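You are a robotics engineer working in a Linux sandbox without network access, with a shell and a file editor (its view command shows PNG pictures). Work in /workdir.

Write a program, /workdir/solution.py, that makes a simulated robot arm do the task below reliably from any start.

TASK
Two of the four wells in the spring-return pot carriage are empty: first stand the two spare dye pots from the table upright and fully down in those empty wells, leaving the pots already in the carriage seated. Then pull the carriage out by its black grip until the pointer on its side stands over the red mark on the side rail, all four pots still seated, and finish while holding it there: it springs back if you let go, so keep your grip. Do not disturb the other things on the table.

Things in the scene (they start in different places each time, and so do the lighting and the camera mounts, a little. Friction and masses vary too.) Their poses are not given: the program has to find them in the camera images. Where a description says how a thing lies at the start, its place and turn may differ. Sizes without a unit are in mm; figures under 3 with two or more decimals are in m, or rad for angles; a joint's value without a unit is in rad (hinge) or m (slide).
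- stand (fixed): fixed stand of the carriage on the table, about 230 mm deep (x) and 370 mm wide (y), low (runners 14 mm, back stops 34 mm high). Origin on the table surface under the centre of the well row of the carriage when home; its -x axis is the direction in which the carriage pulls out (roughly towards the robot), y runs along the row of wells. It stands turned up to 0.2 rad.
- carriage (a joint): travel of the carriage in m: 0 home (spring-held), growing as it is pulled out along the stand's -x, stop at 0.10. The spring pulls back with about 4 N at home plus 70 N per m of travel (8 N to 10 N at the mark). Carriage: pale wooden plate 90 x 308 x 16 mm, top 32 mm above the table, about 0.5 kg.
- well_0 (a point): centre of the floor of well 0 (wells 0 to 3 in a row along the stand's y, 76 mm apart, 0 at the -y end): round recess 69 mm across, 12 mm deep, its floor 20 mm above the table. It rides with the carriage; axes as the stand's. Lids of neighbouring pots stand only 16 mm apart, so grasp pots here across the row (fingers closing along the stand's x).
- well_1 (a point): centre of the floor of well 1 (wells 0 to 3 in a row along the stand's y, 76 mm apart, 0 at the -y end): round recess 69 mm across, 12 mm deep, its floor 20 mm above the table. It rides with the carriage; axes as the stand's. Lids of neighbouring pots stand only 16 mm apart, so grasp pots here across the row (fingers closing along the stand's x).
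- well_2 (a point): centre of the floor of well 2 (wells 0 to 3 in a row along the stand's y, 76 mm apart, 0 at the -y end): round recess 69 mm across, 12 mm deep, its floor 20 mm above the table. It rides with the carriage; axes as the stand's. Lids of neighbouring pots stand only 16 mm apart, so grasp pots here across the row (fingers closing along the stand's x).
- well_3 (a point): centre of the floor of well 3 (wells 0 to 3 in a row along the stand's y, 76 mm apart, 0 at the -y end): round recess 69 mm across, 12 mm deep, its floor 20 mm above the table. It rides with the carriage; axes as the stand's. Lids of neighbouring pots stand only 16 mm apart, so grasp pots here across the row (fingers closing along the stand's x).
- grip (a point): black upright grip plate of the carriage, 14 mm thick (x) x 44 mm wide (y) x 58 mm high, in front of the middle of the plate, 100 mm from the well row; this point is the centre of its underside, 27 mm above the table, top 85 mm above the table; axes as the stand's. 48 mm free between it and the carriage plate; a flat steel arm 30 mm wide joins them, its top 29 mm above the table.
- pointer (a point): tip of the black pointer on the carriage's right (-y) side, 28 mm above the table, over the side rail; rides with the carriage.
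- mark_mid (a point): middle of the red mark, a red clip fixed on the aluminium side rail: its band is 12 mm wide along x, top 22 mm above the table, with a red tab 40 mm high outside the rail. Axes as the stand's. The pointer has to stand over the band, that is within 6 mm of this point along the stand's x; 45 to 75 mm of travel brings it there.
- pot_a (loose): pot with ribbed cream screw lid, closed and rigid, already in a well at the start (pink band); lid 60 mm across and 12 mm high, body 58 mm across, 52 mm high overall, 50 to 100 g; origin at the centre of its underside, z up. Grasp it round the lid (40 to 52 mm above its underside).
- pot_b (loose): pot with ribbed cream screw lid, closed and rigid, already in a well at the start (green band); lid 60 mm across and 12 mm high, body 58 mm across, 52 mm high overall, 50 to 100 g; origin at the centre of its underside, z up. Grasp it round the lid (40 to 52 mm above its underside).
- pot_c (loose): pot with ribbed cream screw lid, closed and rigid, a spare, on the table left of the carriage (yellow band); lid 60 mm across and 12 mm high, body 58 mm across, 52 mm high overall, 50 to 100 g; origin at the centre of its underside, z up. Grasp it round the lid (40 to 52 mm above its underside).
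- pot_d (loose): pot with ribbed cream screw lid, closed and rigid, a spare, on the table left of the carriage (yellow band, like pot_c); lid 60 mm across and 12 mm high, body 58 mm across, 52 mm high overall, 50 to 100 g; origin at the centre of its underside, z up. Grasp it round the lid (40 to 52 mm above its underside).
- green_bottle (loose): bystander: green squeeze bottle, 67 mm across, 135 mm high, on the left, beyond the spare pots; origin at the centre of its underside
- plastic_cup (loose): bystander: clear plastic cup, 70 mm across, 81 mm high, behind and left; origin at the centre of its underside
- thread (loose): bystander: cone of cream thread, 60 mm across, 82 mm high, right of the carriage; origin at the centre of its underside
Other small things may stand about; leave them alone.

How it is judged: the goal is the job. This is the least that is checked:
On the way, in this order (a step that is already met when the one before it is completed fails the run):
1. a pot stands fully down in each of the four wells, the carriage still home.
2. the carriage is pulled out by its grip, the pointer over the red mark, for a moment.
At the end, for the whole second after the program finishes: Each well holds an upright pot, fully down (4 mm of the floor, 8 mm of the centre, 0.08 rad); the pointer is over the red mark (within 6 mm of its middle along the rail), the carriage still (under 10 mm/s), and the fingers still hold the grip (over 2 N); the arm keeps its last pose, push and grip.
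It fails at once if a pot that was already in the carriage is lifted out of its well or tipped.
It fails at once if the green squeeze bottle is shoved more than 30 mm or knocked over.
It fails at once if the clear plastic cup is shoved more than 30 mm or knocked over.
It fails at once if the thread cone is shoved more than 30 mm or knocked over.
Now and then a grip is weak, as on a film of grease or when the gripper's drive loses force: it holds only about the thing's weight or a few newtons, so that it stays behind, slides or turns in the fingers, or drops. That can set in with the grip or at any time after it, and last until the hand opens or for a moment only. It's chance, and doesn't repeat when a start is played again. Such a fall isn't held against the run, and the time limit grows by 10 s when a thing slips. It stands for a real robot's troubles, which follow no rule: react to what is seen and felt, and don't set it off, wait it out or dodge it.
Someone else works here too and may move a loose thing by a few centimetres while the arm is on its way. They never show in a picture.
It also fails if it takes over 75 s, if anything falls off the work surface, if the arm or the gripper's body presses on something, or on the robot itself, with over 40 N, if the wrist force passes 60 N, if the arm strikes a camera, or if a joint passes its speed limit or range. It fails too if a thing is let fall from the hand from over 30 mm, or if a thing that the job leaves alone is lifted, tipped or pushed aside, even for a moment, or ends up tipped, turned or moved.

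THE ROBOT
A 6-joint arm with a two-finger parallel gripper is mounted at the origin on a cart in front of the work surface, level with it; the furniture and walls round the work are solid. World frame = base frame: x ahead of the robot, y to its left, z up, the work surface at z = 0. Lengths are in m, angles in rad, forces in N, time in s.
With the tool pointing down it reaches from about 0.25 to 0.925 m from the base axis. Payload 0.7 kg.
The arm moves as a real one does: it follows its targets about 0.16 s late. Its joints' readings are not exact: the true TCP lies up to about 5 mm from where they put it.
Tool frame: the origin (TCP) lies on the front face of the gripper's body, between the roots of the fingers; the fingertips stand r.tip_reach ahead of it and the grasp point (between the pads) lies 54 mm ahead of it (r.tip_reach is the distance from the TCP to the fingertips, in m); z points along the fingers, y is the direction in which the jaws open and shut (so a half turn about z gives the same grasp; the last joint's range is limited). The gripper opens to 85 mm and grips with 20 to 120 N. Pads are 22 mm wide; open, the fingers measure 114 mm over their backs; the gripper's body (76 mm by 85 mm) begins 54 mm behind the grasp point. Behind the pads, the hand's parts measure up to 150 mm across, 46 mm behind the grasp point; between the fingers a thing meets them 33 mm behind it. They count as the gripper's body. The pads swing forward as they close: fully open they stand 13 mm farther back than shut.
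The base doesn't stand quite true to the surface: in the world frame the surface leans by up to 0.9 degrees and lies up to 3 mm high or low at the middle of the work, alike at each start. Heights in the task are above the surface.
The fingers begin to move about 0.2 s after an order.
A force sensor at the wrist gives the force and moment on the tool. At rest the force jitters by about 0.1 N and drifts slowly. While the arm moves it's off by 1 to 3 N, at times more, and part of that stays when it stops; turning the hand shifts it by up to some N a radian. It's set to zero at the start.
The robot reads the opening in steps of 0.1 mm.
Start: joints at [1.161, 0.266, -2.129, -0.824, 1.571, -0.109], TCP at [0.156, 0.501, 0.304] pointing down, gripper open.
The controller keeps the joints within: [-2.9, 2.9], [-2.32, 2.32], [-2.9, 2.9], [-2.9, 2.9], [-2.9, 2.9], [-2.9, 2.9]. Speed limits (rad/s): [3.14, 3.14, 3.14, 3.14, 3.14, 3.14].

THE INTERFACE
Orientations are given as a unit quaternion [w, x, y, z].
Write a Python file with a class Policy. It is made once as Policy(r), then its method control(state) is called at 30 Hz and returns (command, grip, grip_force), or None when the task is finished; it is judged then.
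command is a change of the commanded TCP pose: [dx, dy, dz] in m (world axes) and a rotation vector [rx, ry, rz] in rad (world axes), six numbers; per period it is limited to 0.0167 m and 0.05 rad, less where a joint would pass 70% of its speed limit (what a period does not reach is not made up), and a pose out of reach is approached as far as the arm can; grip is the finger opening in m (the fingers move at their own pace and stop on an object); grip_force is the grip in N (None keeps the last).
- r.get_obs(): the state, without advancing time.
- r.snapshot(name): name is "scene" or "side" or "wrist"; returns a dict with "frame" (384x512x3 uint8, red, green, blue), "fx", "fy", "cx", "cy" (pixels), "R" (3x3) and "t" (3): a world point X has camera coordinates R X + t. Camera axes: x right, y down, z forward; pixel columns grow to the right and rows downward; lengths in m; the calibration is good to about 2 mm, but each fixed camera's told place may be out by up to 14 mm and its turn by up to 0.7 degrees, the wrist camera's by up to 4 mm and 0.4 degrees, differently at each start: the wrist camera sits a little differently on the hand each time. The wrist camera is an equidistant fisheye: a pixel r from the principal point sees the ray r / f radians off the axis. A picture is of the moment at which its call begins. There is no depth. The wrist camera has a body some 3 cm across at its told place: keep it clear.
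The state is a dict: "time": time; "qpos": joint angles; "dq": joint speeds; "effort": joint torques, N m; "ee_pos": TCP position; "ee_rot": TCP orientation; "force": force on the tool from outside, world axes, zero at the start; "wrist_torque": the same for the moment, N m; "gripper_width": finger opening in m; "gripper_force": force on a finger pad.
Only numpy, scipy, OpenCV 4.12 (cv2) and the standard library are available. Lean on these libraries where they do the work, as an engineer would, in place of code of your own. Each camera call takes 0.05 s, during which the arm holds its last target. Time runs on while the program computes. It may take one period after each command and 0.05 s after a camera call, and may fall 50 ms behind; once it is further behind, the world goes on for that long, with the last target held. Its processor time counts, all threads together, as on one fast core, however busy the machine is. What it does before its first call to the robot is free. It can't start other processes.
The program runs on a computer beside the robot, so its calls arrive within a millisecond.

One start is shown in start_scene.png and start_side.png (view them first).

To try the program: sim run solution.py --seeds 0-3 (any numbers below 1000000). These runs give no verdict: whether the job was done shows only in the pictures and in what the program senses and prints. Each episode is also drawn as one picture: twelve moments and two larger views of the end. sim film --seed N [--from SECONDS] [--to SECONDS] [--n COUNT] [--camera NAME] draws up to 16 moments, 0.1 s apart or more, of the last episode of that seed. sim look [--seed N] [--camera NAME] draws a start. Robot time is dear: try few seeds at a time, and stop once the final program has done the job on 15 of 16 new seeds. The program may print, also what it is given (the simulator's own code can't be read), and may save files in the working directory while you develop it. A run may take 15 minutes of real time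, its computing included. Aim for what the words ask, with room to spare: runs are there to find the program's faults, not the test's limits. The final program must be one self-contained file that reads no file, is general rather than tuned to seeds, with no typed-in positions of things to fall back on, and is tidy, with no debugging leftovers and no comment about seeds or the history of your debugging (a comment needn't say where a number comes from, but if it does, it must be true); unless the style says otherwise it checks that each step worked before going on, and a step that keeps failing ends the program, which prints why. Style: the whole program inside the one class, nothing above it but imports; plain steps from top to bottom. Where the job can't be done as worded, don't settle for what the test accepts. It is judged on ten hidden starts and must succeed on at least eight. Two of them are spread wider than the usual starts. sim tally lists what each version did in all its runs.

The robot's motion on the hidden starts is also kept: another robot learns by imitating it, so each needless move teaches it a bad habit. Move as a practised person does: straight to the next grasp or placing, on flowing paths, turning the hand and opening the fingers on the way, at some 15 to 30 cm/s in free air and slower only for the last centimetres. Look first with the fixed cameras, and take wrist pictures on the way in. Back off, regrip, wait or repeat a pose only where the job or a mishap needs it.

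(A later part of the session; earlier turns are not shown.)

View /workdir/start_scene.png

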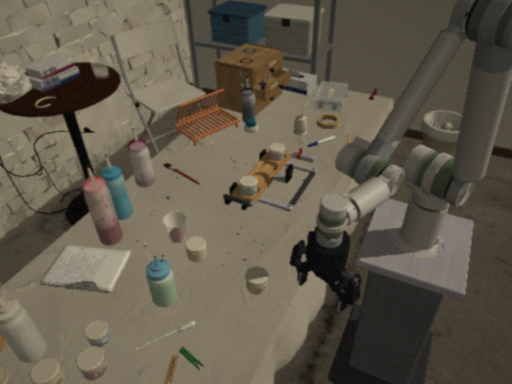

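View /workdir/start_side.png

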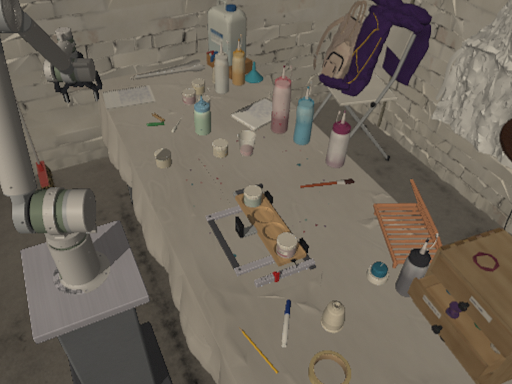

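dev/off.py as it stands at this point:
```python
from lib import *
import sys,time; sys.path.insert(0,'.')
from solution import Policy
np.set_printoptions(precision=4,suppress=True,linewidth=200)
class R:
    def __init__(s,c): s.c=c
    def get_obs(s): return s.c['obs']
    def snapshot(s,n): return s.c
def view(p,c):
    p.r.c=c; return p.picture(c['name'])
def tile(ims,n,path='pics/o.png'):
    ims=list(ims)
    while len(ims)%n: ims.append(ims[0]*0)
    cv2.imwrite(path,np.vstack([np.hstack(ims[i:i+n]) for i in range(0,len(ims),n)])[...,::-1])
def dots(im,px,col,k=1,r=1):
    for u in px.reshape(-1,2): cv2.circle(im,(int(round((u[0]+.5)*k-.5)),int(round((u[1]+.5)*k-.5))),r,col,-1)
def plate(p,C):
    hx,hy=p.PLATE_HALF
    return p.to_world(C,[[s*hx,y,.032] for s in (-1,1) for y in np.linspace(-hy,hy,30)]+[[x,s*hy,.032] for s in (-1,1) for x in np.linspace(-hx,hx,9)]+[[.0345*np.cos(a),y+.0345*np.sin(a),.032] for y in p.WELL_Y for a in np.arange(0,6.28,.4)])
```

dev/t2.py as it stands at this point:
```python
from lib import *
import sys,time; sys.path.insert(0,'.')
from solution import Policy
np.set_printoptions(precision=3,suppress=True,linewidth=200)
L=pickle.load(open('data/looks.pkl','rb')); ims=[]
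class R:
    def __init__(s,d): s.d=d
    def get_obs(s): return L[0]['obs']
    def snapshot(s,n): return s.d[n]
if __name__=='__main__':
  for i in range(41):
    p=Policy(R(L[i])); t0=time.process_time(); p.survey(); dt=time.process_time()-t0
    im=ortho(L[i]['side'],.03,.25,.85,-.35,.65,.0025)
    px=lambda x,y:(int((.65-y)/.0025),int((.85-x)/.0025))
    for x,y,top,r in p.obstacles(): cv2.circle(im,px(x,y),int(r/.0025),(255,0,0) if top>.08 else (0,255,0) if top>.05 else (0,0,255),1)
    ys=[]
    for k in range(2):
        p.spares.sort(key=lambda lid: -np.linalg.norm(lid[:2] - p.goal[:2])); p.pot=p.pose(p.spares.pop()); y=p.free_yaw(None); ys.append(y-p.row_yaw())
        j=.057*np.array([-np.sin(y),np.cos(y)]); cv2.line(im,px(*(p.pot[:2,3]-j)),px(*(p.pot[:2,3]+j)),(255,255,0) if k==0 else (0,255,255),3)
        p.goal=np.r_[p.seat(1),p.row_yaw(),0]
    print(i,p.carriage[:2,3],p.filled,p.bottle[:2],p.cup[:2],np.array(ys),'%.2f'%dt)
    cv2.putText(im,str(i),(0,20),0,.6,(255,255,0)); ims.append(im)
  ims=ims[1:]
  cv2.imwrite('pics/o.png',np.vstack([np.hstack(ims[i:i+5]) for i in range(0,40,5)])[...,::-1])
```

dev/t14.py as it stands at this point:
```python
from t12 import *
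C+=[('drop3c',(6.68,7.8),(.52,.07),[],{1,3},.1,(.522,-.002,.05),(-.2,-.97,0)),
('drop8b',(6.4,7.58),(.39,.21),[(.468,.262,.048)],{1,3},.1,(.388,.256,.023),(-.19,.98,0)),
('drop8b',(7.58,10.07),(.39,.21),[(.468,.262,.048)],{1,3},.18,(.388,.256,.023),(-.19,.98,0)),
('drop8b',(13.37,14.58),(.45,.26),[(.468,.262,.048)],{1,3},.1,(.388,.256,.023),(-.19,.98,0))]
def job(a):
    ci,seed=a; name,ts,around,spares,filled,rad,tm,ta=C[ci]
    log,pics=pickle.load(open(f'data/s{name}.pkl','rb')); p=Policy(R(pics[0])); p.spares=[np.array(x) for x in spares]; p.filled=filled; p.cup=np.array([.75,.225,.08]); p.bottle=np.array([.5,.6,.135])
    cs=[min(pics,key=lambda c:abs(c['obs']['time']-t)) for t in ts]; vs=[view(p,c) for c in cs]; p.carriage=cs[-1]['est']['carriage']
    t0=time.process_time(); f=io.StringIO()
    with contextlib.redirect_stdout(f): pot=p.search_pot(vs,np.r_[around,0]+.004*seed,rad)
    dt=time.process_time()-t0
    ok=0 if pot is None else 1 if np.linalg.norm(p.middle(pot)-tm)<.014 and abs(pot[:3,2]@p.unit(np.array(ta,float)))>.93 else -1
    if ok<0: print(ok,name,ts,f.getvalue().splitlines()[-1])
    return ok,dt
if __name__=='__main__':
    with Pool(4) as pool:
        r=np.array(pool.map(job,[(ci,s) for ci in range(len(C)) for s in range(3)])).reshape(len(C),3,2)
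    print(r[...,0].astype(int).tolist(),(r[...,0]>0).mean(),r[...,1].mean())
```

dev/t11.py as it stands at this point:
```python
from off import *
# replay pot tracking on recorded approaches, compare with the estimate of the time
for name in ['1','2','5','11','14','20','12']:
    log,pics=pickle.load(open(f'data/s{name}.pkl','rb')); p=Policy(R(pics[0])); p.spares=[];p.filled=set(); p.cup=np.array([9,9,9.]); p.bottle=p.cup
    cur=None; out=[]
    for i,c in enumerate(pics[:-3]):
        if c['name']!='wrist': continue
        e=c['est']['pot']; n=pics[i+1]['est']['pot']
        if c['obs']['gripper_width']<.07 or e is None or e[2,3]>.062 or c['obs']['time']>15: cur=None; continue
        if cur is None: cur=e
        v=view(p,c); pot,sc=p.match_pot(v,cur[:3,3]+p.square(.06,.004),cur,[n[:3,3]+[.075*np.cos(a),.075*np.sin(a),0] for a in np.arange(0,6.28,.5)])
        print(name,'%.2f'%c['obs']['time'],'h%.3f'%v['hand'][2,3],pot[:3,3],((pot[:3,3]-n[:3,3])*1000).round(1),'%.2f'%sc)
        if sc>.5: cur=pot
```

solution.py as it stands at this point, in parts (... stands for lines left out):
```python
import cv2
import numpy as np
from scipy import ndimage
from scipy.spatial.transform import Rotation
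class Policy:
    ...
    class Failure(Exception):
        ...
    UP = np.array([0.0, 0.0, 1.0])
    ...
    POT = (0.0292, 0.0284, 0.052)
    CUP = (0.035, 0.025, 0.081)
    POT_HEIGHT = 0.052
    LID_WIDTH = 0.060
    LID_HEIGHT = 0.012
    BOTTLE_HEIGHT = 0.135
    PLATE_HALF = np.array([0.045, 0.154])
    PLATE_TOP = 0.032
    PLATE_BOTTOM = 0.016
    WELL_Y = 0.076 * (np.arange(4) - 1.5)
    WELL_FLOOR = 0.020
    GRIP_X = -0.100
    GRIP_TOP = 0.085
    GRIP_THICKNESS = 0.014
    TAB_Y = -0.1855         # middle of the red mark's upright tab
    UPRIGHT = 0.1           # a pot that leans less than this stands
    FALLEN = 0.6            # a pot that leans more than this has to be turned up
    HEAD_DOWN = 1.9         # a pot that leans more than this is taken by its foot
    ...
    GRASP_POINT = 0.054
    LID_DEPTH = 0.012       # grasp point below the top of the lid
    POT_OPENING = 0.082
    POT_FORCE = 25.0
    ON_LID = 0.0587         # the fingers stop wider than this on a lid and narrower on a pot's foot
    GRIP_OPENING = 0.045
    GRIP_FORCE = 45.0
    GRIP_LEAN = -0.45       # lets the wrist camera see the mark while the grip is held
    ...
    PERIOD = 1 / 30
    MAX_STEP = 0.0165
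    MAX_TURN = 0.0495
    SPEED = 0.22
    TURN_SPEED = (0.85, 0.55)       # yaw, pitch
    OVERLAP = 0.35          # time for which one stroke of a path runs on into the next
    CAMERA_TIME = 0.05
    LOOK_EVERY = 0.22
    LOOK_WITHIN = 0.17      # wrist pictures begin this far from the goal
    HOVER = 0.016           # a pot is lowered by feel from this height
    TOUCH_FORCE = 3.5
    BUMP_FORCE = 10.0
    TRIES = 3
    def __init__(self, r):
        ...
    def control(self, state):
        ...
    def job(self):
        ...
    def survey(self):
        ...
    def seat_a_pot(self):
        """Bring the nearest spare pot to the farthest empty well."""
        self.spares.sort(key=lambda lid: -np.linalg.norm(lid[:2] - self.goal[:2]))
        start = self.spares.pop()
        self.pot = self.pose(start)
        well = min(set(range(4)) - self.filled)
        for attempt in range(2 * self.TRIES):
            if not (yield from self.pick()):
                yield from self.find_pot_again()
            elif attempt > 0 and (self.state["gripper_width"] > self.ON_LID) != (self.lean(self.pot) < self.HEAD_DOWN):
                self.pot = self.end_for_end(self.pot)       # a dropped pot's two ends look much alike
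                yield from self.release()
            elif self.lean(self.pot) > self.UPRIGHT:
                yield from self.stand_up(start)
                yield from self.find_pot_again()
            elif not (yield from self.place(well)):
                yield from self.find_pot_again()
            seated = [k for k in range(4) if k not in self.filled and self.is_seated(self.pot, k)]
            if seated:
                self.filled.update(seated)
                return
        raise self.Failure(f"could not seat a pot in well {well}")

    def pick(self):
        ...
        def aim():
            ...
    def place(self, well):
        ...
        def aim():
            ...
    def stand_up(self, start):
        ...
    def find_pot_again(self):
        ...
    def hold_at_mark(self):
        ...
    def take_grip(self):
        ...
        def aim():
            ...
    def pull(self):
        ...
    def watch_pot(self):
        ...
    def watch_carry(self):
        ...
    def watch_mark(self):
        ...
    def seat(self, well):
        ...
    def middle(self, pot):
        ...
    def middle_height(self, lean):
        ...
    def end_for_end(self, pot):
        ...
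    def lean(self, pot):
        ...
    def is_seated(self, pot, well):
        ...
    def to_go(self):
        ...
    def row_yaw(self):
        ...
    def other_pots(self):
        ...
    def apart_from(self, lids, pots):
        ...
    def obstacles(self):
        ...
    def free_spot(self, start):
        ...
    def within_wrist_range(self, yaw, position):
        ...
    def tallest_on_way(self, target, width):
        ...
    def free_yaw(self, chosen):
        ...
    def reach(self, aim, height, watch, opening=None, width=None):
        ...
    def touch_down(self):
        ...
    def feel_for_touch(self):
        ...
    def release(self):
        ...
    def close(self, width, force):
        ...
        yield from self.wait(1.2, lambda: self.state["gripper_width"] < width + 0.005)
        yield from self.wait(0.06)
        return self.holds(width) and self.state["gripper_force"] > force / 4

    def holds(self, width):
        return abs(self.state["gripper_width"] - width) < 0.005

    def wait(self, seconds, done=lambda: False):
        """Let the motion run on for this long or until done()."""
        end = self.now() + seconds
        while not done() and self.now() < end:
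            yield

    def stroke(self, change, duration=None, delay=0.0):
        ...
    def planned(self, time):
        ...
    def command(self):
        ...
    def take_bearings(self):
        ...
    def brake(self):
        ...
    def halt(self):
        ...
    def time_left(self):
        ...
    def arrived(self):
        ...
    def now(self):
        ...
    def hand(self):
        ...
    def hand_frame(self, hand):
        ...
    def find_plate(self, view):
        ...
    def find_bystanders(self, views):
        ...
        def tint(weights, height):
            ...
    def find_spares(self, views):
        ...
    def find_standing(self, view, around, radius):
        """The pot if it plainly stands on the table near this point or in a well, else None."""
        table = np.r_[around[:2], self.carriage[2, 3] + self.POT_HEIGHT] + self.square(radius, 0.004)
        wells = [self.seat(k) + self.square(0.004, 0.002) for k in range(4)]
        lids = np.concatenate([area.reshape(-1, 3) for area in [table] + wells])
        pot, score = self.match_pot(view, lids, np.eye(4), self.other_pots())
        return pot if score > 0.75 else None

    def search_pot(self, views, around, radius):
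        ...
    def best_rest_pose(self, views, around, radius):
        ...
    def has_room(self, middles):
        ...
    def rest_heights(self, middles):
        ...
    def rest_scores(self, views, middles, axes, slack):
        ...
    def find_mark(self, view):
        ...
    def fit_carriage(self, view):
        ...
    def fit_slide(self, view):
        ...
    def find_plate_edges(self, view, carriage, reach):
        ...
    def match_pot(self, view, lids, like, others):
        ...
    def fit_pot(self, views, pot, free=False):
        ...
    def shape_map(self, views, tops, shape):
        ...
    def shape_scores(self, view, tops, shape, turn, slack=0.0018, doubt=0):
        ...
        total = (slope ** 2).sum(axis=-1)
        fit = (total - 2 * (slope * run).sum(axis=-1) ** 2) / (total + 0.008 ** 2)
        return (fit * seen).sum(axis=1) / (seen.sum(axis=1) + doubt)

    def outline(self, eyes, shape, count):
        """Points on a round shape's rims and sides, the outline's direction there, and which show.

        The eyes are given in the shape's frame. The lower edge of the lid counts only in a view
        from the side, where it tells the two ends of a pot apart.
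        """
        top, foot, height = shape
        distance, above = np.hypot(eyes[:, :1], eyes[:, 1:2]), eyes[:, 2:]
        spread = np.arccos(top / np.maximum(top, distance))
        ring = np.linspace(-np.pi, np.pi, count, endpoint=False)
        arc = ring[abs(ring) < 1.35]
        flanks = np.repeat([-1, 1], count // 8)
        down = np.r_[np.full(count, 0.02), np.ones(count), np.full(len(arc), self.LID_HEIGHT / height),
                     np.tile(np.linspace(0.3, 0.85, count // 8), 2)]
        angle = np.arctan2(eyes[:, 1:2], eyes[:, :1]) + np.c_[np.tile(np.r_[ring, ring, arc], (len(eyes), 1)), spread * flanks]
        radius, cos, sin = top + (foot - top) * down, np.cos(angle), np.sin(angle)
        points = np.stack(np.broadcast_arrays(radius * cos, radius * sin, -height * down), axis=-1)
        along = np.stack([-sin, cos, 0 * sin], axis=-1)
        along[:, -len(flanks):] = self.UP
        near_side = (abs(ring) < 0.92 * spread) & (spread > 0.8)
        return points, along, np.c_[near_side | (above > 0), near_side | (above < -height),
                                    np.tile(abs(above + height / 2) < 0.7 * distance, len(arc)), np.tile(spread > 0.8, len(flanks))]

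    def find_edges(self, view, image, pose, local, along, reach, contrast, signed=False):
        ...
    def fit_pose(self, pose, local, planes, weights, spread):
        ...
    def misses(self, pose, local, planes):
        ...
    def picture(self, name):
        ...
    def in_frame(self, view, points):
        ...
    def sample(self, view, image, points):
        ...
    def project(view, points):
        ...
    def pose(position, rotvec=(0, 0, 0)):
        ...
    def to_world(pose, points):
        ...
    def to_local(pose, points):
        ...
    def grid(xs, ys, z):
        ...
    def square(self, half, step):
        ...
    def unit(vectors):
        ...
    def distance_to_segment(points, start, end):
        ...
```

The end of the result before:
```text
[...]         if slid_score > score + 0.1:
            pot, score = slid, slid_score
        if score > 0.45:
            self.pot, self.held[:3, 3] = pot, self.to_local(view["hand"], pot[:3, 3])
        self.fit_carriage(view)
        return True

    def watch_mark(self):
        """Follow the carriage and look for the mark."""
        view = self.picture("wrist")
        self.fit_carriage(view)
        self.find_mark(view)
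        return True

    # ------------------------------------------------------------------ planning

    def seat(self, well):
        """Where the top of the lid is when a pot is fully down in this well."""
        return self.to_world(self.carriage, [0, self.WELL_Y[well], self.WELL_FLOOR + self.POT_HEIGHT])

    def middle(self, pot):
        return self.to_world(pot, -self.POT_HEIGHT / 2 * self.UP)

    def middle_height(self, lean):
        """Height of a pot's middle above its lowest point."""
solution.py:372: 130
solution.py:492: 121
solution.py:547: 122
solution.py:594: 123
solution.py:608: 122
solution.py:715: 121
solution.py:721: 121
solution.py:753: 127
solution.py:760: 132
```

```bash
cd /workdir && cat > dev/t16.py <<'EOF'
from off import *
F={'37':{0,2},'7':{0,2},'3':{1,3},'23':{1,3},'24':{0,3},'8':{1,3},'1':{1,3},'2':{0,2},'14':{0,3},'20':{2,3},'5':{2,3},'11':{0,3}}
T=[];E=[]
for name,f in F.items():
    log,pics=pickle.load(open(f'data/s{name}.pkl','rb')); p=Policy(R(pics[0])); p.spares=[];p.filled=set(); p.cup=np.array([9,9,9.]); p.bottle=p.cup
    for i,c in enumerate(pics[:-3]):
        if c['name']!='wrist' or c['obs']['time']>11: continue
        v=view(p,c); p.carriage=pics[i+1]['est']['carriage']
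        if v['hand'][2,3]<.12: continue
        for k in range(4):
            d=p.to_local(v['hand'],p.seat(k))
            if not(-.0<d[0]<.13 and abs(d[1])<.05) : continue
            if c['obs']['gripper_width']<.07 and d[0]<.065: continue
            if k not in f and c['obs']['time']>7.3: continue
            pot,s=p.match_pot(v,p.seat(k)+p.square(.004,.002),np.eye(4),[])
            (T if k in f else E).append((round(float(s),2),bool(p.is_seated(pot,k))))
print(sorted(T)); print(sorted(E))
EOF
python3 dev/t16.py; for n in 372 492 547 594 608 715 721 753 760; do sed -n ${n}p solution.py; done
```

```text
[(0.59, True), (0.75, True), (0.85, True), (0.91, True), (0.91, True), (0.92, True), (0.96, True), (0.96, True), (0.97, True), (0.97, True), (0.98, True), (0.98, True)]
[(0.54, True), (0.66, True), (0.85, True), (0.85, True), (0.87, True), (0.88, False), (0.92, True), (0.92, True)]
        gaps = self.distance_to_segment(things[:, :2], spots[..., :2], spots[..., :2] - 0.1 * self.carriage[:2, 1]) - things[:, 3]
        self.strokes = [(start, duration, change) for start, duration, change in self.strokes if start + duration > time]
            plate = (abs(self.to_local(self.pose([0, 0, 0], [0, 0, yaw]), cells)[..., :2]) < self.PLATE_HALF).all(axis=-1)
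            pot, score = max(fits, key=lambda fit: fit[1] + 0.1 * (self.lean(fit[0]) < self.UPRIGHT) + 0.05 * fit[0][2, 2])
        for slack, keep in ((0.004, 200), (0.003, 120), (0.003, 80), (0.002, 50), (0.002, 30), (0.0015, 20), (0.001, 10)):
        return pot, np.mean([self.shape_scores(view, pot[None, :3, 3], self.POT, pot[:3, :3], 0.0008) for view in views])
        maps = [self.shape_scores(view, tops.reshape(-1, 3), shape, np.eye(3)).reshape(tops.shape[:2]) for view in views]
        angle = np.arctan2(eyes[:, 1:2], eyes[:, :1]) + np.c_[np.tile(np.r_[ring, ring, arc], (len(eyes), 1)), spread * flanks]
                                    np.tile(abs(above + height / 2) < 0.7 * distance, len(arc)), np.tile(spread > 0.8, len(flanks))]
```

```bash
cd /workdir && sed -i "s/            (T if k in f else E).append.*/            w=p.sample(v,v['wood'],pot[:3,3]+p.square(.01,.005)).mean()-np.median(v['wood'][:200]); print(name,c['obs']['time'],k,k in f,'%.2f'%s,p.is_seated(pot,k),'%.2f'%w,d)/" dev/t16.py && python3 dev/t16.py
```

```text
37 5.95 2 True 0.85 True -0.00 [ 0.1248 -0.0111  0.0678]
37 6.2667 1 False 0.85 True 0.37 [ 0.1096 -0.0081  0.0665]
37 6.5833 0 True 0.97 True -0.01 [ 0.1137 -0.0065  0.0649]
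3 6.6833 2 False 0.54 True 0.01 [0.0675 0.0142 0.0794]
23 6.5917 0 False 0.66 True 0.34 [ 0.1025 -0.0411  0.0734]
23 9.7417 1 True 0.98 True 0.01 [ 0.079  -0.0335  0.0553]
1 5.6583 3 True 0.91 True 0.01 [ 0.1236 -0.0158  0.0763]
1 5.975 2 False 0.87 True 0.33 [ 0.1015 -0.0183  0.0776]
1 6.2917 1 True 0.97 True -0.01 [ 0.0843 -0.0171  0.0757]
1 6.6083 0 False 0.92 True 0.32 [ 0.0794 -0.0113  0.0761]
2 6.0333 2 True 0.75 True 0.01 [ 0.0973 -0.0441  0.0704]
2 6.35 1 False 0.85 True 0.36 [ 0.0753 -0.0234  0.0698]
2 6.6667 0 True 0.91 True 0.03 [ 0.0977 -0.0067  0.0649]
2 9.35 2 True 0.98 True 0.03 [ 0.0964 -0.0098  0.0585]
14 5.2417 1 False 0.88 False 0.32 [0.1167 0.0076 0.0642]
14 5.5583 0 True 0.96 True -0.01 [0.1121 0.0016 0.0646]
14 8.425 3 True 0.96 True 0.02 [0.0405 0.0148 0.0534]
14 8.7417 3 True 0.59 True -0.01 [0.1298 0.0208 0.0536]
20 6.5167 0 False 0.92 True 0.32 [ 0.0714 -0.0328  0.0753]
11 6.3583 0 True 0.92 True 0.00 [ 0.1073 -0.0186  0.0646]
[]
[]
```

```bash
cd /workdir && python3 - <<'EOF'
s=open('/workdir/solution.py').read()
def rep(a,b):
    global s
    assert s.count(a)==1,(s.count(a),a)
    s=s.replace(a,b)
rep('''        pot, score = self.match_pot(view, lids, np.eye(4), self.other_pots())
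        return pot if score > 0.75 else None''','''        wood = self.sample(view, view["wood"], lids[None])[0] - np.median(view["wood"][:200])
        lids = lids[wood < 0.17]        # from above, an empty well has the outline of a lid
        pot, score = self.match_pot(view, lids, np.eye(4), self.other_pots())
        return pot if score > 0.7 else None''')
rep('''        gaps = self.distance_to_segment(things[:, :2], spots[..., :2], spots[..., :2] - 0.1 * self.carriage[:2, 1]) - things[:, 3]
''','''        wrists = spots - 0.1 * self.carriage[:3, 1]
        gaps = self.distance_to_segment(things[:, :2], spots[..., :2], wrists[..., :2]) - things[:, 3]
''')
rep('''        self.strokes = [(start, duration, change) for start, duration, change in self.strokes if start + duration > time]
''','''        self.strokes = [(start, span, change) for start, span, change in self.strokes if start + span > time]
''')
rep('''            plate = (abs(self.to_local(self.pose([0, 0, 0], [0, 0, yaw]), cells)[..., :2]) < self.PLATE_HALF).all(axis=-1)
''','''            turned = self.to_local(self.pose([0, 0, 0], [0, 0, yaw]), cells)
            plate = (abs(turned[..., :2]) < self.PLATE_HALF).all(axis=-1)
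''')
rep('''            pot, score = max(fits, key=lambda fit: fit[1] + 0.1 * (self.lean(fit[0]) < self.UPRIGHT) + 0.05 * fit[0][2, 2])
''','''            merits = [score + 0.1 * (self.lean(pot) < self.UPRIGHT) + 0.05 * pot[2, 2] for pot, score in fits]
            pot, score = fits[np.argmax(merits)]
''')
rep('''        for slack, keep in ((0.004, 200), (0.003, 120), (0.003, 80), (0.002, 50), (0.002, 30), (0.0015, 20), (0.001, 10)):
''','''        for slack, keep in zip((0.004, 0.003, 0.003, 0.002, 0.002, 0.0015, 0.001), (200, 120, 80, 50, 30, 20, 10)):
''')
rep('''        return pot, np.mean([self.shape_scores(view, pot[None, :3, 3], self.POT, pot[:3, :3], 0.0008) for view in views])
''','''        scores = [self.shape_scores(view, pot[None, :3, 3], self.POT, pot[:3, :3], 0.0008) for view in views]
        return pot, np.mean(scores)
''')
rep('''        maps = [self.shape_scores(view, tops.reshape(-1, 3), shape, np.eye(3)).reshape(tops.shape[:2]) for view in views]
        return ndimage.gaussian_filter(np.mean([ndimage.maximum_filter(m, 3) for m in maps], axis=0), 0.7)
''','''        scores = [self.shape_scores(view, tops.reshape(-1, 3), shape, np.eye(3)) for view in views]
        maps = [ndimage.maximum_filter(score.reshape(tops.shape[:2]), 3) for score in scores]
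        return ndimage.gaussian_filter(np.mean(maps, axis=0), 0.7)
''')
rep('''        angle = np.arctan2(eyes[:, 1:2], eyes[:, :1]) + np.c_[np.tile(np.r_[ring, ring, arc], (len(eyes), 1)), spread * flanks]
''','''        bearing = np.arctan2(eyes[:, 1:2], eyes[:, :1])
        angle = np.c_[bearing + np.r_[ring, ring, arc], bearing + spread * flanks]
''')
rep('''        return points, along, np.c_[near_side | (above > 0), near_side | (above < -height),
                                    np.tile(abs(above + height / 2) < 0.7 * distance, len(arc)), np.tile(spread > 0.8, len(flanks))]
''','''        side_on = abs(above + height / 2) < 0.7 * distance
        return points, along, np.c_[near_side | (above > 0), near_side | (above < -height),
                                    np.tile(side_on, len(arc)), np.tile(spread > 0.8, len(flanks))]
''')
rep('''        The eyes are given in the shape's frame. The lower edge of the lid counts only in a view
        from the side, where it tells the two ends of a pot apart.
''','''        The eyes are given in the shape's frame. The lower edge of the lid counts only in a view
        from the side.
''')
rep('''            elif attempt > 0 and (self.state["gripper_width"] > self.ON_LID) != (self.lean(self.pot) < self.HEAD_DOWN):
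                self.pot = self.end_for_end(self.pot)       # a dropped pot's two ends look much alike
''','''            elif attempt > 0 and self.holds_wrong_end():
                self.pot = self.end_for_end(self.pot)
''')
rep('''    def wait(self, seconds''','''    def holds_wrong_end(self):
        """A dropped pot's two ends look much alike, but the fingers feel which one they have closed on."""
        return (self.state["gripper_width"] > self.ON_LID) != (self.lean(self.pot) < self.HEAD_DOWN)

    def wait(self, seconds''')
open('/workdir/solution.py','w').write(s)
EOF
awk 'length>120{print NR": "length}' solution.py; grep -n print solution.py; python3 - <<'EOF'
import re
s=open('/workdir/solution.py').read()
for n in re.findall(r'^    ([A-Z_]+) =',s,re.M)+re.findall(r'def (\w+)',s):
    if len(re.findall(r'\b'+n+r'\b',s))<2: print('unused',n)
EOF
python3 dev/t2.py | md5sum; python3 dev/t2.py | head -3; OMP_NUM_THREADS=1 OPENBLAS_NUM_THREADS=1 python3 dev/t14.py
cat > dev/t17.py <<'EOF'
from off import *
for name,t,f in (('1',6.6083,{1,3}),('20',6.5167,{2,3}),('1',6.2917,{3}),('12',13.0,{0,2,3})):
    log,pics=pickle.load(open(f'data/s{name}.pkl','rb')); p=Policy(R(pics[0])); p.spares=[];p.filled=f; p.cup=np.array([9,9,9.]); p.bottle=p.cup
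    c=min(pics,key=lambda c:abs(c['obs']['time']-t)); v=view(p,c); p.carriage=c['est']['carriage']
    r=p.find_standing(v,v['hand'][:3,3]+(0 if name=='12' else np.array([-.3,0,0])),.05); print(name,None if r is None else r[:3,3])
EOF
python3 dev/t17.py; sed -n 330,870p solution.py
```

```text
85:            print("Stopped:", why)
unused __init__
0d590da1650e24d06dee6c04703f7b8e  -
0 [ 0.54 -0.09] {1, 2} [0.59 0.47] [0.704 0.308] [0.5 0. ] 0.65
1 [ 0.544 -0.074] {1, 3} [0.578 0.47 ] [0.752 0.254] [0.45 0.  ] 0.53
2 [ 0.532 -0.044] {0, 2} [0.566 0.464] [0.698 0.236] [0.5 0. ] 0.55
[[1, 1, 1], [1, 1, 1], [1, 1, 1], [1, 1, 1], [1, 1, 1], [1, 1, 1], [0, 0, 0], [0, 0, 0], [1, 1, 1], [0, 0, 1], [1, 1, 1], [1, 1, 1], [0, 0, 0], [1, 1, 1], [1, 1, 1], [0, 0, 0]] 0.7083333333333334 1.56481182725
1 None
20 None
1 [ 0.5656 -0.1119  0.0707]
12 [0.6886 0.1692 0.0529]
        """Height of a pot's middle above its lowest point."""
        return self.POT_HEIGHT / 2 * abs(np.cos(lean)) + self.LID_WIDTH / 2 * np.sin(lean)

    def end_for_end(self, pot):
        return pot @ self.pose(-self.POT_HEIGHT * self.UP, [np.pi, 0, 0])

    def lean(self, pot):
        return np.arccos(np.clip(pot[2, 2], -1, 1))

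    def is_seated(self, pot, well):
        error = pot[:3, 3] - self.seat(well)
        return np.linalg.norm(error[:2]) < 0.0075 and abs(error[2]) < 0.005 and self.lean(pot) < self.UPRIGHT

    def to_go(self):
        """Travel that brings the pointer, which lies in line with the wells, over the mark."""
        return -self.to_local(self.carriage, self.mark)[0]

    def row_yaw(self):
        """Hand yaw with the jaws across the row and the camera towards the pointer."""
        return np.arctan2(self.carriage[1, 0], self.carriage[0, 0]) - np.pi / 2

    def other_pots(self):
        return self.spares + [self.seat(k) for k in self.filled]

    def apart_from(self, lids, pots):
        """Which of the lid positions neither these pots nor the bystanders take up."""
        taken = np.array(pots + [self.cup, self.bottle * [1, 1, 0.5]])
        return (np.linalg.norm(lids[:, None] - taken, axis=-1) > 0.045).all(axis=1)

    def obstacles(self):
        """Rows of [x, y, top, radius] for all that the hand has to keep clear of."""
        rows = [[*lid, self.LID_WIDTH / 2] for lid in self.other_pots()]
        rows += [[*self.bottle, 0.036], [*self.cup, 0.038]]
        rows += [[*self.to_world(self.carriage, [self.GRIP_X, 0, self.GRIP_TOP]), 0.023]]
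        rows += [[*self.to_world(self.carriage, [x, y, 0.04]), 0.02]
                 for x in (-0.025, 0.04) for y in np.linspace(-0.17, 0.17, 11)]
        return np.array(rows)

    def free_spot(self, start):
        """A place near this one with room for a pot and for the hand leaning away from it to the right."""
        spots = (start + self.square(0.06, 0.02)).reshape(-1, 1, 3)
        things = self.obstacles()
        wrists = spots - 0.1 * self.carriage[:3, 1]
        gaps = self.distance_to_segment(things[:, :2], spots[..., :2], wrists[..., :2]) - things[:, 3]
        costs = np.linalg.norm(spots[:, 0] - start, axis=1) + 10 * np.maximum(0.09 - gaps.min(axis=1), 0)
        return spots[costs.argmin(), 0]

    def within_wrist_range(self, yaw, position):
        """The nearest yaw to this one that the last joint allows at this position."""
        middle = np.arctan2(position[1], position[0]) - 0.11
        return middle + np.clip((yaw - middle + np.pi) % (2 * np.pi) - np.pi, -2.75, 2.75)

    def tallest_on_way(self, target, width):
        """Top of the tallest thing within this width of the straight way to the target."""
        things = self.obstacles()
        near = self.distance_to_segment(things[:, :2], self.goal[:2], target[:2]) < width
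        return things[near, 2].max(initial=self.PLATE_TOP)

    def free_yaw(self, chosen):
        """Grasp yaw that keeps the open hand off the pot's neighbours with the least turning.

        A yaw chosen before is kept unless it has become clearly worse than the best.
        """
        things, lid = self.obstacles(), self.pot[:3, 3]
        things = things[things[:, 2] > lid[2] - 0.035]
        yaws = self.row_yaw() + np.arange(-0.3, 2.8, 0.05)
        half_span = np.interp(things[:, 2] - lid[2], [0, 0.035], [0.045, 0.062])
        jaws = half_span[:, None] * np.c_[-np.sin(yaws), np.cos(yaws)][:, None]
        gaps = self.distance_to_segment(things[:, :2], lid[:2] - jaws, lid[:2] + jaws) - things[:, 3] - 0.015
        costs = 5 * (yaws - self.row_yaw()) ** 2 + (yaws - self.goal[3]) ** 2
        costs += 1e5 * (np.maximum(0.025 - gaps, 0) ** 2).sum(axis=1)
        if chosen is not None and np.interp(chosen, yaws, costs) < costs.min() + 10:
            return chosen
        return yaws[costs.argmin()]

    # ------------------------------------------------------------------ moving

    def reach(self, aim, height, watch, opening=None, width=None):
        """Go up, across and down to aim() in one arch, steering by watch() on the way.

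        The fingers go to the opening on the way down. False if watch() says so, if the aim jumps at
        the last moment, if the hand bumps, or if a thing of this width is no longer between the fingers.
        """
        target = aim()
        if height > self.goal[2]:
            self.stroke([0, 0, height - self.goal[2], 0, 0])
        self.stroke(np.r_[target[:2], height, target[3:]] - self.goal, delay=max(self.time_left() - self.OVERLAP, 0))
        free_force, end, next_look = None, self.now() + self.time_left() + 3.0, self.now() + self.LOOK_EVERY
        while self.now() < end:
            away = self.planned(self.now()) - self.goal
            self.look_due = self.now() > next_look and np.hypot(*away[:2]) < self.LOOK_WITHIN and abs(away[3]) < 1.0
            yield
            look, self.look_due, going_down = self.look_due, False, free_force is not None
            if going_down and np.linalg.norm(self.state["force"] - free_force) > self.BUMP_FORCE:
                self.halt()
                return False
            if (width and not self.holds(width)) or (look and not watch()):
                self.brake()
                return False
            if look:
                change = aim() - target
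                if going_down and np.hypot(*change[:2]) > 0.012:
                    self.brake()
                    return False
                target = target + change
                self.stroke(change, 0.25 + np.linalg.norm(change * [1, 1, 1, 0.1, 0.1]) / 0.1)
                next_look = self.now() + self.LOOK_EVERY
            to_come = self.goal - self.planned(self.now() + 0.25)
            if not going_down and np.linalg.norm(to_come * [1, 1, 0, 0.1, 0.1]) < 0.003:
                self.stroke([0, 0, target[2] - self.goal[2], 0, 0])
                self.opening = opening or self.opening
                free_force, end = self.mean_force, self.now() + self.time_left() - (0.15 if width else 0)
        return free_force is not None

    def touch_down(self):
        """Lower the pot slowly from the hover until it touches."""
        self.stroke([0, 0, -self.HOVER - 0.001, 0, 0], 0.7)
        self.stroke([0, 0, -0.005, 0, 0], 0.6, delay=0.6)
        yield from self.feel_for_touch()

    def feel_for_touch(self):
        """Let a descent run to its end or until the wrist feels a touch; tells whether it did."""
        limit = self.mean_force[2] + self.TOUCH_FORCE
        yield from self.wait(self.time_left() + 0.3, lambda: self.state["force"][2] > limit)
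        self.halt()
        return self.state["force"][2] > limit

    def release(self):
        """Open the fingers until they are clear of a pot."""
        self.opening = self.POT_OPENING
        yield from self.wait(1.0, lambda: not self.holds(self.LID_WIDTH))

    def close(self, width, force):
        """Close the fingers; tells whether they have stopped on a thing of this width."""
        self.opening, self.force = 0.0, force
        yield from self.wait(1.2, lambda: self.state["gripper_width"] < width + 0.005)
        yield from self.wait(0.06)
        return self.holds(width) and self.state["gripper_force"] > force / 4

    def holds(self, width):
        return abs(self.state["gripper_width"] - width) < 0.005

    def holds_wrong_end(self):
        """A dropped pot's two ends look much alike, but the fingers feel which one they have closed on."""
        return (self.state["gripper_width"] > self.ON_LID) != (self.lean(self.pot) < self.HEAD_DOWN)

    def wait(self, seconds, done=lambda: False):
        """Let the motion run on for this long or until done()."""
        end = self.now() + seconds
        while not done() and self.now() < end:
            yield

    def stroke(self, change, duration=None, delay=0.0):
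        """Add a smooth stroke to the motion. Strokes that overlap in time blend into a curve."""
        change = np.asarray(change, float)
        if duration is None:
            duration = max(0.3 + np.linalg.norm(change[:3]) / self.SPEED, np.linalg.norm(change[3:] / self.TURN_SPEED))
        self.strokes.append((self.now() + delay, duration, change))
        self.goal = self.goal + change

    def planned(self, time):
        return self.goal - sum(change * (1 + np.cos(np.pi * np.clip((time - start) / duration, 0, 1))) / 2
                               for start, duration, change in self.strokes)

    def command(self):
        """This period's step along the planned motion."""
        time = self.now()
        self.strokes = [(start, span, change) for start, span, change in self.strokes if start + span > time]
        lead = self.PERIOD + self.look_due * self.CAMERA_TIME / 2       # a picture holds the target for longer
        frame = self.hand_frame(self.planned(time + lead))
        step = frame[:3, 3] - self.GRASP_POINT * frame[:3, 2] - self.sent_position
        turn = (Rotation.from_matrix(frame[:3, :3]) * self.sent_rotation.inv()).as_rotvec()
        step /= max(1, np.linalg.norm(step) / self.MAX_STEP)
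        turn /= max(1, np.linalg.norm(turn) / self.MAX_TURN)
        self.sent_position = self.sent_position + step
        self.sent_rotation = Rotation.from_rotvec(turn) * self.sent_rotation
        return np.r_[step, turn]

    def take_bearings(self):
        """Count the steps from where the arm rests now: the controller may have cut some short."""
        self.sent_position = self.state["ee_pos"].copy()
        self.sent_rotation = Rotation.from_quat(self.state["ee_rot"], scalar_first=True)

    def brake(self):
        """Drop the planned motion and let the arm run out."""
        self.goal, self.strokes = self.planned(self.now()), []

    def halt(self):
        """Drop the planned motion and hold the hand where it is, so that it presses no further."""
        self.goal, self.strokes = self.hand(), []

    def time_left(self):
        return max([start + duration - self.now() for start, duration, _ in self.strokes], default=0.0)

    def arrived(self):
        return not self.strokes and np.linalg.norm(self.state["dq"]) < 0.02

    def now(self):
        return self.r.get_obs()["time"]

    def hand(self):
        """The hand pose that the joints report."""
        state = self.r.get_obs()
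        rotation = Rotation.from_quat(state["ee_rot"], scalar_first=True)
        yaw, pitch, _ = rotation.as_euler("ZYX")
        yaw += 2 * np.pi * np.round((state["qpos"][0] - state["qpos"][5] - yaw) / (2 * np.pi))
        return np.r_[state["ee_pos"] + rotation.apply(self.GRASP_POINT * self.UP), yaw, pitch]

    def hand_frame(self, hand):
        return self.pose(hand[:3], Rotation.from_euler("ZYX", [hand[3], hand[4], np.pi]).as_rotvec())

    # ------------------------------------------------------------------ finding things

    def find_plate(self, view):
        """[x, y, yaw] of the carriage: the best match of a wooden rectangle in a plan view."""
        step = 0.004
        area = self.grid(np.arange(0.2, 0.9, step), np.arange(-0.5, 0.5, step), self.PLATE_TOP - 0.004)
        wood = self.sample(view, view["wood"], area)
        wood = np.clip((wood - np.median(wood) - 0.1) / 0.15, 0, 1)
        cells = self.grid(np.arange(-30, 31) * step, np.arange(-48, 49) * step, 0)
        matches = []
        for yaw in np.arange(-0.4, 0.41, 0.02):
            turned = self.to_local(self.pose([0, 0, 0], [0, 0, yaw]), cells)
            plate = (abs(turned[..., :2]) < self.PLATE_HALF).all(axis=-1)
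            _, score, _, (column, row) = cv2.minMaxLoc(cv2.matchTemplate(wood, np.float32(plate), cv2.TM_CCOEFF))
            matches.append((score / plate.sum(), *area[row + 30, column + 48, :2], yaw))
        return max(matches)[1:]

    def find_bystanders(self, views):
        """Tops of the bottle, known by its blue cap, and of the cup, known by its shape and pink dye."""
        area = self.grid(np.arange(0.35, 0.83, 0.006), np.arange(0.05, 0.65, 0.006), 0)

        def tint(weights, height):
            plans = np.array([self.sample(view, view["log"], area + height * self.UP) @ weights for view in views])
            plans = np.clip((plans - np.median(plans, axis=(1, 2), keepdims=True)) / 0.15, 0, 1)
            return ndimage.gaussian_filter(plans, (0, 3, 3))

        bottle = tint([-0.5, 0, 0.5], self.BOTTLE_HEIGHT - 0.025).min(axis=0)
        cup = tint([0.5, -1, 0.5], 0.015).mean(axis=0) * self.shape_map(views, area + self.CUP[2] * self.UP, self.CUP)
        spots = area.reshape(-1, 3)
        return spots[bottle.argmax()] + self.BOTTLE_HEIGHT * self.UP, spots[cup.argmax()] + self.CUP[2] * self.UP

    def find_spares(self, views):
        """Lid positions of the two likeliest pots on the table between the carriage and the bottle."""
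        local = self.grid(np.arange(-0.4, 0.24, 0.005), np.arange(0, 0.65, 0.005), self.POT_HEIGHT)
        area = self.to_world(self.carriage, local)
        score = self.shape_map(views, area, self.POT)
        score[(abs(local[..., :2]) < self.PLATE_HALF + 0.02).all(axis=-1)] = 0
        score[area[..., 1] > self.bottle[1] + 0.05] = 0
        for x, y, _ in (self.bottle, self.cup):
            score[np.hypot(area[..., 0] - x, area[..., 1] - y) < 0.04] = 0
        peaks = (score == ndimage.maximum_filter(score, 19)) & (score > 0.45)
        return list(area[peaks][np.argsort(-score[peaks])[:2]])

    def find_standing(self, view, around, radius):
        """The pot if it plainly stands on the table near this point or in a well, else None."""
        table = np.r_[around[:2], self.carriage[2, 3] + self.POT_HEIGHT] + self.square(radius, 0.004)
        wells = [self.seat(k) + self.square(0.004, 0.002) for k in range(4)]
        lids = np.concatenate([area.reshape(-1, 3) for area in [table] + wells])
        wood = self.sample(view, view["wood"], lids[None])[0] - np.median(view["wood"][:200])
        lids = lids[wood < 0.17]        # from above, an empty well has the outline of a lid
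        pot, score = self.match_pot(view, lids, np.eye(4), self.other_pots())
        return pot if score > 0.7 else None

    def search_pot(self, views, around, radius):
        """The pot near this point, however it has come to rest, or None. Nearer patches are searched first."""
        views = [dict(view, grey=view["log"][..., 2]) for view in views]     # in blue, pots stand out from wood
        patches = sorted(self.square(0.16, 0.08).reshape(-1, 3), key=np.linalg.norm)
< truncated lines 280-297 >
...f.UP
        scores = self.rest_scores(views, middles, axes, 0.004)
        for slack, keep in zip((0.004, 0.003, 0.003, 0.002, 0.002, 0.0015, 0.001), (200, 120, 80, 50, 30, 20, 10)):
            best = np.argsort(-scores)[:keep]
            steps = np.r_[0, np.full(15, slack)][:, None, None]
            middles = middles[best] + steps * random.normal(0, 0.8, (16, keep, 3))
            axes = self.unit(axes[best] + steps * random.normal(0, 35, (16, keep, 3)))
            scores = self.rest_scores(views, middles.reshape(-1, 3), axes.reshape(-1, 3), slack).reshape(16, keep)
            middles, axes, scores = (a[scores.argmax(axis=0), np.arange(keep)] for a in (middles, axes, scores))
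        middle, axis = middles[scores.argmax()], axes[scores.argmax()]
        return self.pose(middle + self.POT_HEIGHT / 2 * axis, Rotation.align_vectors(axis, self.UP)[0].as_rotvec())

    def has_room(self, middles):
        """Which of these places for a pot's middle are clear of the table, the carriage and the other things."""
        level = np.c_[middles[:, :2], np.full(len(middles), 0.06)]
        return self.apart_from(level, self.other_pots()) & (middles[:, 2] > self.rest_heights(middles)[0] - 0.009)

    def rest_heights(self, middles):
        """The lowest and highest that a pot's middle can come to rest at these places."""
        x, y, _ = np.moveaxis(self.to_local(self.carriage, middles), -1, 0)
        on_plate = (x > -0.065) & (x < 0.09) & (abs(y) < 0.17)
        on_stand = (x > -0.18) & (x < 0.09) & (abs(y) < 0.2)
        return self.carriage[2, 3] + 0.024 + np.array([0.02 * on_plate, 0.005 + 0.035 * on_stand])

    def rest_scores(self, views, middles, axes, slack):
        """Scores for a pot with these middles and axes: its outline must show, and no wood or black inside."""
        across = self.unit(np.cross(axes, [0.8, 0.6, 0]))
        turns = np.stack([across, np.cross(axes, across), axes], axis=-1)
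        inside = middles[:, None] + 0.02 * np.r_[np.eye(3), -np.eye(3)]
        scores = -1.0 * ~self.has_room(middles)
        for view in views:
            cloth = np.median(view["log"][:200:4, ::4], axis=(0, 1))
            colours = self.sample(view, view["log"], inside) - cloth
            foreign = (colours @ [0.5, 0.5, -1] > 0.22) | (colours.mean(axis=-1) < -0.9)
            outline = self.shape_scores(view, middles + self.POT_HEIGHT / 2 * axes, self.POT, turns, slack, doubt=20)
            scores += (outline - 0.5 * foreign.mean(axis=1)) / len(views)
        return scores

    def find_mark(self, view):
        """Locate the mark along the rail by its red tab, if that is in plain view."""
        xs = np.arange(-0.11, 0.05, 0.00025)
        line = self.to_world(self.carriage, self.grid(xs, np.array([self.TAB_Y]), 0.033))
        red = self.sample(view, view["log"], line)[:, 0] @ [1, -1, 0]
        tab = xs[red > max(0.5, red.max() / 2)]
        if self.in_frame(view, line[red.argmax()]).all() and len(tab) and 0.008 < np.ptp(tab) < 0.018:
            self.mark = self.to_world(self.carriage, [(tab[0] + tab[-1]) / 2, self.TAB_Y, 0.033])

    def fit_carriage(self, view):
        """Refine the carriage pose on the plate's outline in this and the last few pictures."""
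        carriage = self.carriage
        for reach in (0.006 if self.plate_edges else 0.03, 0.004):
            local, planes = self.find_plate_edges(view, carriage, reach)
            edges = self.plate_edges[-5:] + [(local, planes)]
            weights = np.concatenate([np.full(len(e[0]), 0.5 ** (len(edges) - n - 1)) for n, e in enumerate(edges)])
            carriage = self.fit_pose(carriage, *map(np.concatenate, zip(*edges)), weights,
                                     [0.02, 0.02, 0.003, 0.002, 0.002, 0.02])
        if np.sum(abs(self.misses(carriage, local, planes)) < 0.0015) >= 25:
            shift = carriage[:3, 3] - self.carriage[:3, 3]     # the fixed cameras were this far out
            self.spares = [lid + shift for lid in self.spares]
            self.bottle, self.cup = self.bottle + shift, self.cup + shift
            self.carriage, self.plate_edges = carriage, edges

    def fit_slide(self, view):
        """The carriage pose refined along its slide only, on the plate's front edge."""
        local, planes = self.find_plate_edges(view, self.carriage, 0.012)
        front = local[:, 0] == -self.PLATE_HALF[0]
        if front.sum() < 8:
            raise self.Failure("cannot see the carriage to check the pointer")
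        inward = self.carriage[:3, 0]
        shift = np.median(self.misses(self.carriage, local[front], planes[front]) / (planes[front, :3] @ inward))
        return self.pose(shift * inward) @ self.carriage

    def find_plate_edges(self, view, carriage, reach):
        """Points of the plate's outline that show in the picture, and the planes they are seen in."""
        half_x, half_y = self.PLATE_HALF
        sides = [([s * half_x, y], [s, 0]) for s in (-1, 1) for y in np.linspace(-0.148, 0.148, 50)]
        ends = [([x, s * half_y], [0, s]) for s in (-1, 1) for x in np.linspace(-0.04, 0.04, 21)]
        spots, outward = np.array(sides + ends).transpose(1, 0, 2)
        eye = self.to_local(carriage, view["eye"])
        side_face_seen = ((eye[:2] - spots) * outward).sum(axis=1) > 0
        local = np.c_[spots, np.where(side_face_seen, self.PLATE_BOTTOM, self.PLATE_TOP)]
        along = np.cross(self.UP, np.c_[outward, np.zeros(len(spots))])
        planes, good = self.find_edges(view, view["wood"], carriage, local, along, reach, 0.12, signed=True)
        rise = (self.WELL_FLOOR + self.POT_HEIGHT - local[:, 2:]) / (eye[2] - local[:, 2:])
        for k in self.filled:
            good &= self.distance_to_segment([0, self.WELL_Y[k]], spots, spots + rise * (eye[:2] - spots)) > 0.036
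        return local[good], planes[good]

    def match_pot(self, view, lids, like, others):
        """Fit a pot turned like this one, from the best of the lid positions that the others leave free."""
        lids = lids.reshape(-1, 3)
        lids = lids[self.apart_from(lids, others)]
        if len(lids) == 0:
            return like, 0.0
        best = lids[self.shape_scores(view, lids, self.POT, like[:3, :3]).argmax()]
        return self.fit_pot([view], self.pose(best - like[:3, 3]) @ like)

    def fit_pot(self, views, pot, free=False):
        """Refine a pot's place, and if free its turn, on its outline; also gives the score, 1 at best."""
        for reach in (0.0025, 0.002, 0.0015):
            edges = []
            for view in views:
                local, along, seen = (a[0] for a in self.outline(self.to_local(pot, view["eye"])[None], self.POT, 48))
                planes, good = self.find_edges(view, view["grey"], pot, local, along, reach, 0.025)
                edges.append((local[seen & good], planes[seen & good]))
            local, planes = map(np.concatenate, zip(*edges))
            depth_shows = np.ptp(local[:, 2]) > 0.01 if len(local) else False     # not from the lid alone
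            spread = [0.02, 0.02, 0.01 if depth_shows else 0.0003] + 3 * [0.15 if free else 0.0002]
            pot = self.fit_pose(pot, local, planes, 1.0, spread)
        scores = [self.shape_scores(view, pot[None, :3, 3], self.POT, pot[:3, :3], 0.0008) for view in views]
        return pot, np.mean(scores)

    # ------------------------------------------------------------------ matching outlines

    def shape_map(self, views, tops, shape):
        """How well all these views agree on an upright shape at each cell of a grid of positions."""
        scores = [self.shape_scores(view, tops.reshape(-1, 3), shape, np.eye(3)) for view in views]
        maps = [ndimage.maximum_filter(score.reshape(tops.shape[:2]), 3) for score in scores]
        return ndimage.gaussian_filter(np.mean(maps, axis=0), 0.7)

    def shape_scores(self, view, tops, shape, turn, slack=0.0018, doubt=0):
        """For each position, how well the picture's edges run along the outline of the shape there."""
        blur = max(1.0, slack * view["fx"] / np.linalg.norm(tops.mean(axis=0) - view["eye"]))
        grey = cv2.GaussianBlur(view["grey"], (0, 0), blur)
        slope = cv2.merge([cv2.Sobel(grey, -1, 1, 0, scale=blur / 8), cv2.Sobel(grey, -1, 0, 1, scale=blur / 8)])
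        local, along, seen = self.outline(((view["eye"] - tops)[:, None] @ turn)[:, 0], shape, 24)
        used, back = seen.any(axis=0), np.swapaxes(turn, -1, -2)
        points, along, seen = tops[:, None] + local[:, used] @ back, along[:, used] @ back, seen[:, used]
        pixels = self.project(view, points)
        run = self.unit(self.project(view, points + 0.001 * along) - pixels)
        slope = cv2.remap(slope, pixels, None, cv2.INTER_LINEAR)
        total = (slope ** 2).sum(axis=-1)
        fit = (total - 2 * (slope * run).sum(axis=-1) ** 2) / (total + 0.008 ** 2)
        return (fit * seen).sum(axis=1) / (seen.sum(axis=1) + doubt)

    def outline(self, eyes, shape, count):
        """Points on a round shape's rims and sides, the outline's direction there, and which show.

        The eyes are given in the shape's frame. The lower edge of the lid counts only in a view
        from the side.
        """
        top, foot, height = shape
        distance, above = np.hypot(eyes[:, :1], eyes[:, 1:2]), eyes[:, 2:]
        spread = np.arccos(top / np.maximum(top, distance))
        ring = np.linspace(-np.pi, np.pi, count, endpoint=False)
        arc = ring[abs(ring) < 1.35]
        flanks = np.repeat([-1, 1], count // 8)
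        down = np.r_[np.full(count, 0.02), np.ones(count), np.full(len(arc), self.LID_HEIGHT / height),
                     np.tile(np.linspace(0.3, 0.85, count // 8), 2)]
        bearing = np.arctan2(eyes[:, 1:2], eyes[:, :1])
        angle = np.c_[bearing + np.r_[ring, ring, arc], bearing + spread * flanks]
        radius, cos, sin = top + (foot - top) * down, np.cos(angle), np.sin(angle)
        points = np.stack(np.broadcast_arrays(radius * cos, radius * sin, -height * down), axis=-1)
        along = np.stack([-sin, cos, 0 * sin], axis=-1)
        along[:, -len(flanks):] = self.UP
        near_side = (abs(ring) < 0.92 * spread) & (spread > 0.8)
        side_on = abs(above + height / 2) < 0.7 * distance
        return points, along, np.c_[near_side | (above > 0), near_side | (above < -height),
                                    np.tile(side_on, len(arc)), np.tile(spread > 0.8, len(flanks))]

    def find_edges(self, view, image, pose, local, along, reach, contrast, signed=False):
        """Search across a model's outline for steps in the image (if signed, falling outwards).

        Gives the plane [normal, distance] through the eye and each step, and which steps are clear.
        """
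        points, along = self.to_world(pose, local), along @ pose[:3, :3].T
        outward = self.unit(np.cross(points - view["eye"], along))
        offsets = np.arange(-reach - 0.002, reach + 0.002, 0.00025)
        lines = points[:, None] + offsets[:, None] * outward[:, None]
        profiles = np.mean([self.sample(view, image, lines + s * along[:, None]) for s in (-0.001, 0, 0.001)], axis=0)
        steps = -7 * ndimage.gaussian_filter1d(profiles, 2, order=1, mode="nearest")
        steps = steps if signed else abs(steps)
        best = (steps * np.exp(-0.5 * (offsets / reach) ** 2))[:, 8:-8].argmax(axis=1) + 8
        rows = np.arange(len(points))
        found = lines[rows, best]
        normals = self.unit(np.cross(found - view["eye"], along))
        return np.c_[normals, normals @ view["eye"]], (steps[rows, best] > contrast) & self.in_frame(view, found)

    def fit_pose(self, pose, local, planes, weights, spread):
        """Move a pose, by about spread at most, so that its points lie in their planes, ignoring strays."""
        noise = 0.0007
        arms = local @ pose[:3, :3].T
        matrix = np.c_[planes[:, :3], np.cross(arms, planes[:, :3])] / noise
        miss = self.misses(pose, local, planes) / noise
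        change = np.zeros(6)
        for scale in (30, 10, 5, 3, 2, 1, 1, 1):
            weighted = matrix.T * weights / (1 + ((matrix @ change - miss) / scale) ** 2)
            change = np.linalg.solve(weighted @ matrix + np.diag(np.power(spread, -2.0)), weighted @ miss)
        turn = Rotation.from_rotvec(change[3:]) * Rotation.from_matrix(pose[:3, :3])
        return self.pose(pose[:3, 3] + change[:3], turn.as_rotvec())

    def misses(self, pose, local, planes):
        return planes[:, 3] - (self.to_world(pose, local) * planes[:, :3]).sum(axis=1)

    # ------------------------------------------------------------------ cameras and geometry

    def picture(self, name):
        """A picture in log colours, with its brightness and a wood tint that shadows hardly change."""
        hand = self.hand_frame(self.hand())
        view = self.r.snapshot(name)
        log = cv2.log(view["frame"].astype(np.float32) + 12)
        red, green, blue = cv2.split(log)
        return dict(view, hand=hand, fisheye=name == "wrist", eye=-view["R"].T @ view["t"],
                    log=log, grey=(red + green + blue) / 3, wood=(red + green) / 2 - blue)

    def in_frame(self, view, points):
        pixels = self.project(view, points)
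        return ((pixels > 3) & (pixels < np.subtract(view["grey"].shape[::-1], 4))).all(axis=-1)

    def sample(self, view, image, points):
        return cv2.remap(image, self.project(view, points), None, cv2.INTER_LINEAR, borderMode=cv2.BORDER_REPLICATE)

    @staticmethod
    def project(view, points):
        x, y, z = np.moveaxis(np.float32((points - view["eye"]) @ view["R"].T), -1, 0)
        radius = np.hypot(x, y) + 1e-9
        scale = np.arctan2(radius, z) / radius if view["fisheye"] else 1 / z
        return np.float32(np.stack([view["fx"] * scale * x + view["cx"], view["fy"] * scale * y + view["cy"]], axis=-1))

    @staticmethod
    def pose(position, rotvec=(0, 0, 0)):
        pose = np.eye(4)
        pose[:3, :3], pose[:3, 3] = Rotation.from_rotvec(rotvec).as_matrix(), position
        return pose

    @staticmethod
    def to_world(pose, points):
        return np.asarray(points) @ pose[:3, :3].T + pose[:3, 3]

    @staticmethod
    def to_local(pose, points):
        return (points - pose[:3, 3]) @ pose[:3, :3]

    @staticmethod
    def grid(xs, ys, z):
        return np.stack(np.broadcast_arrays(xs[:, None], ys[None, :], z), axis=-1)

    def square(self, half, step):
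        offsets = np.arange(-half, half + step / 2, step)
        return self.grid(offsets, offsets, 0)

    @staticmethod
    def unit(vectors):
        return vectors / (np.linalg.norm(vectors, axis=-1, keepdims=True) + 1e-9)

    @staticmethod
    def distance_to_segment(points, start, end):
        span = end - start
        share = np.clip(((points - start) * span).sum(axis=-1) / ((span ** 2).sum(axis=-1) + 1e-12), 0, 1)
        return np.linalg.norm(points - start - share[..., None] * span, axis=-1)
```

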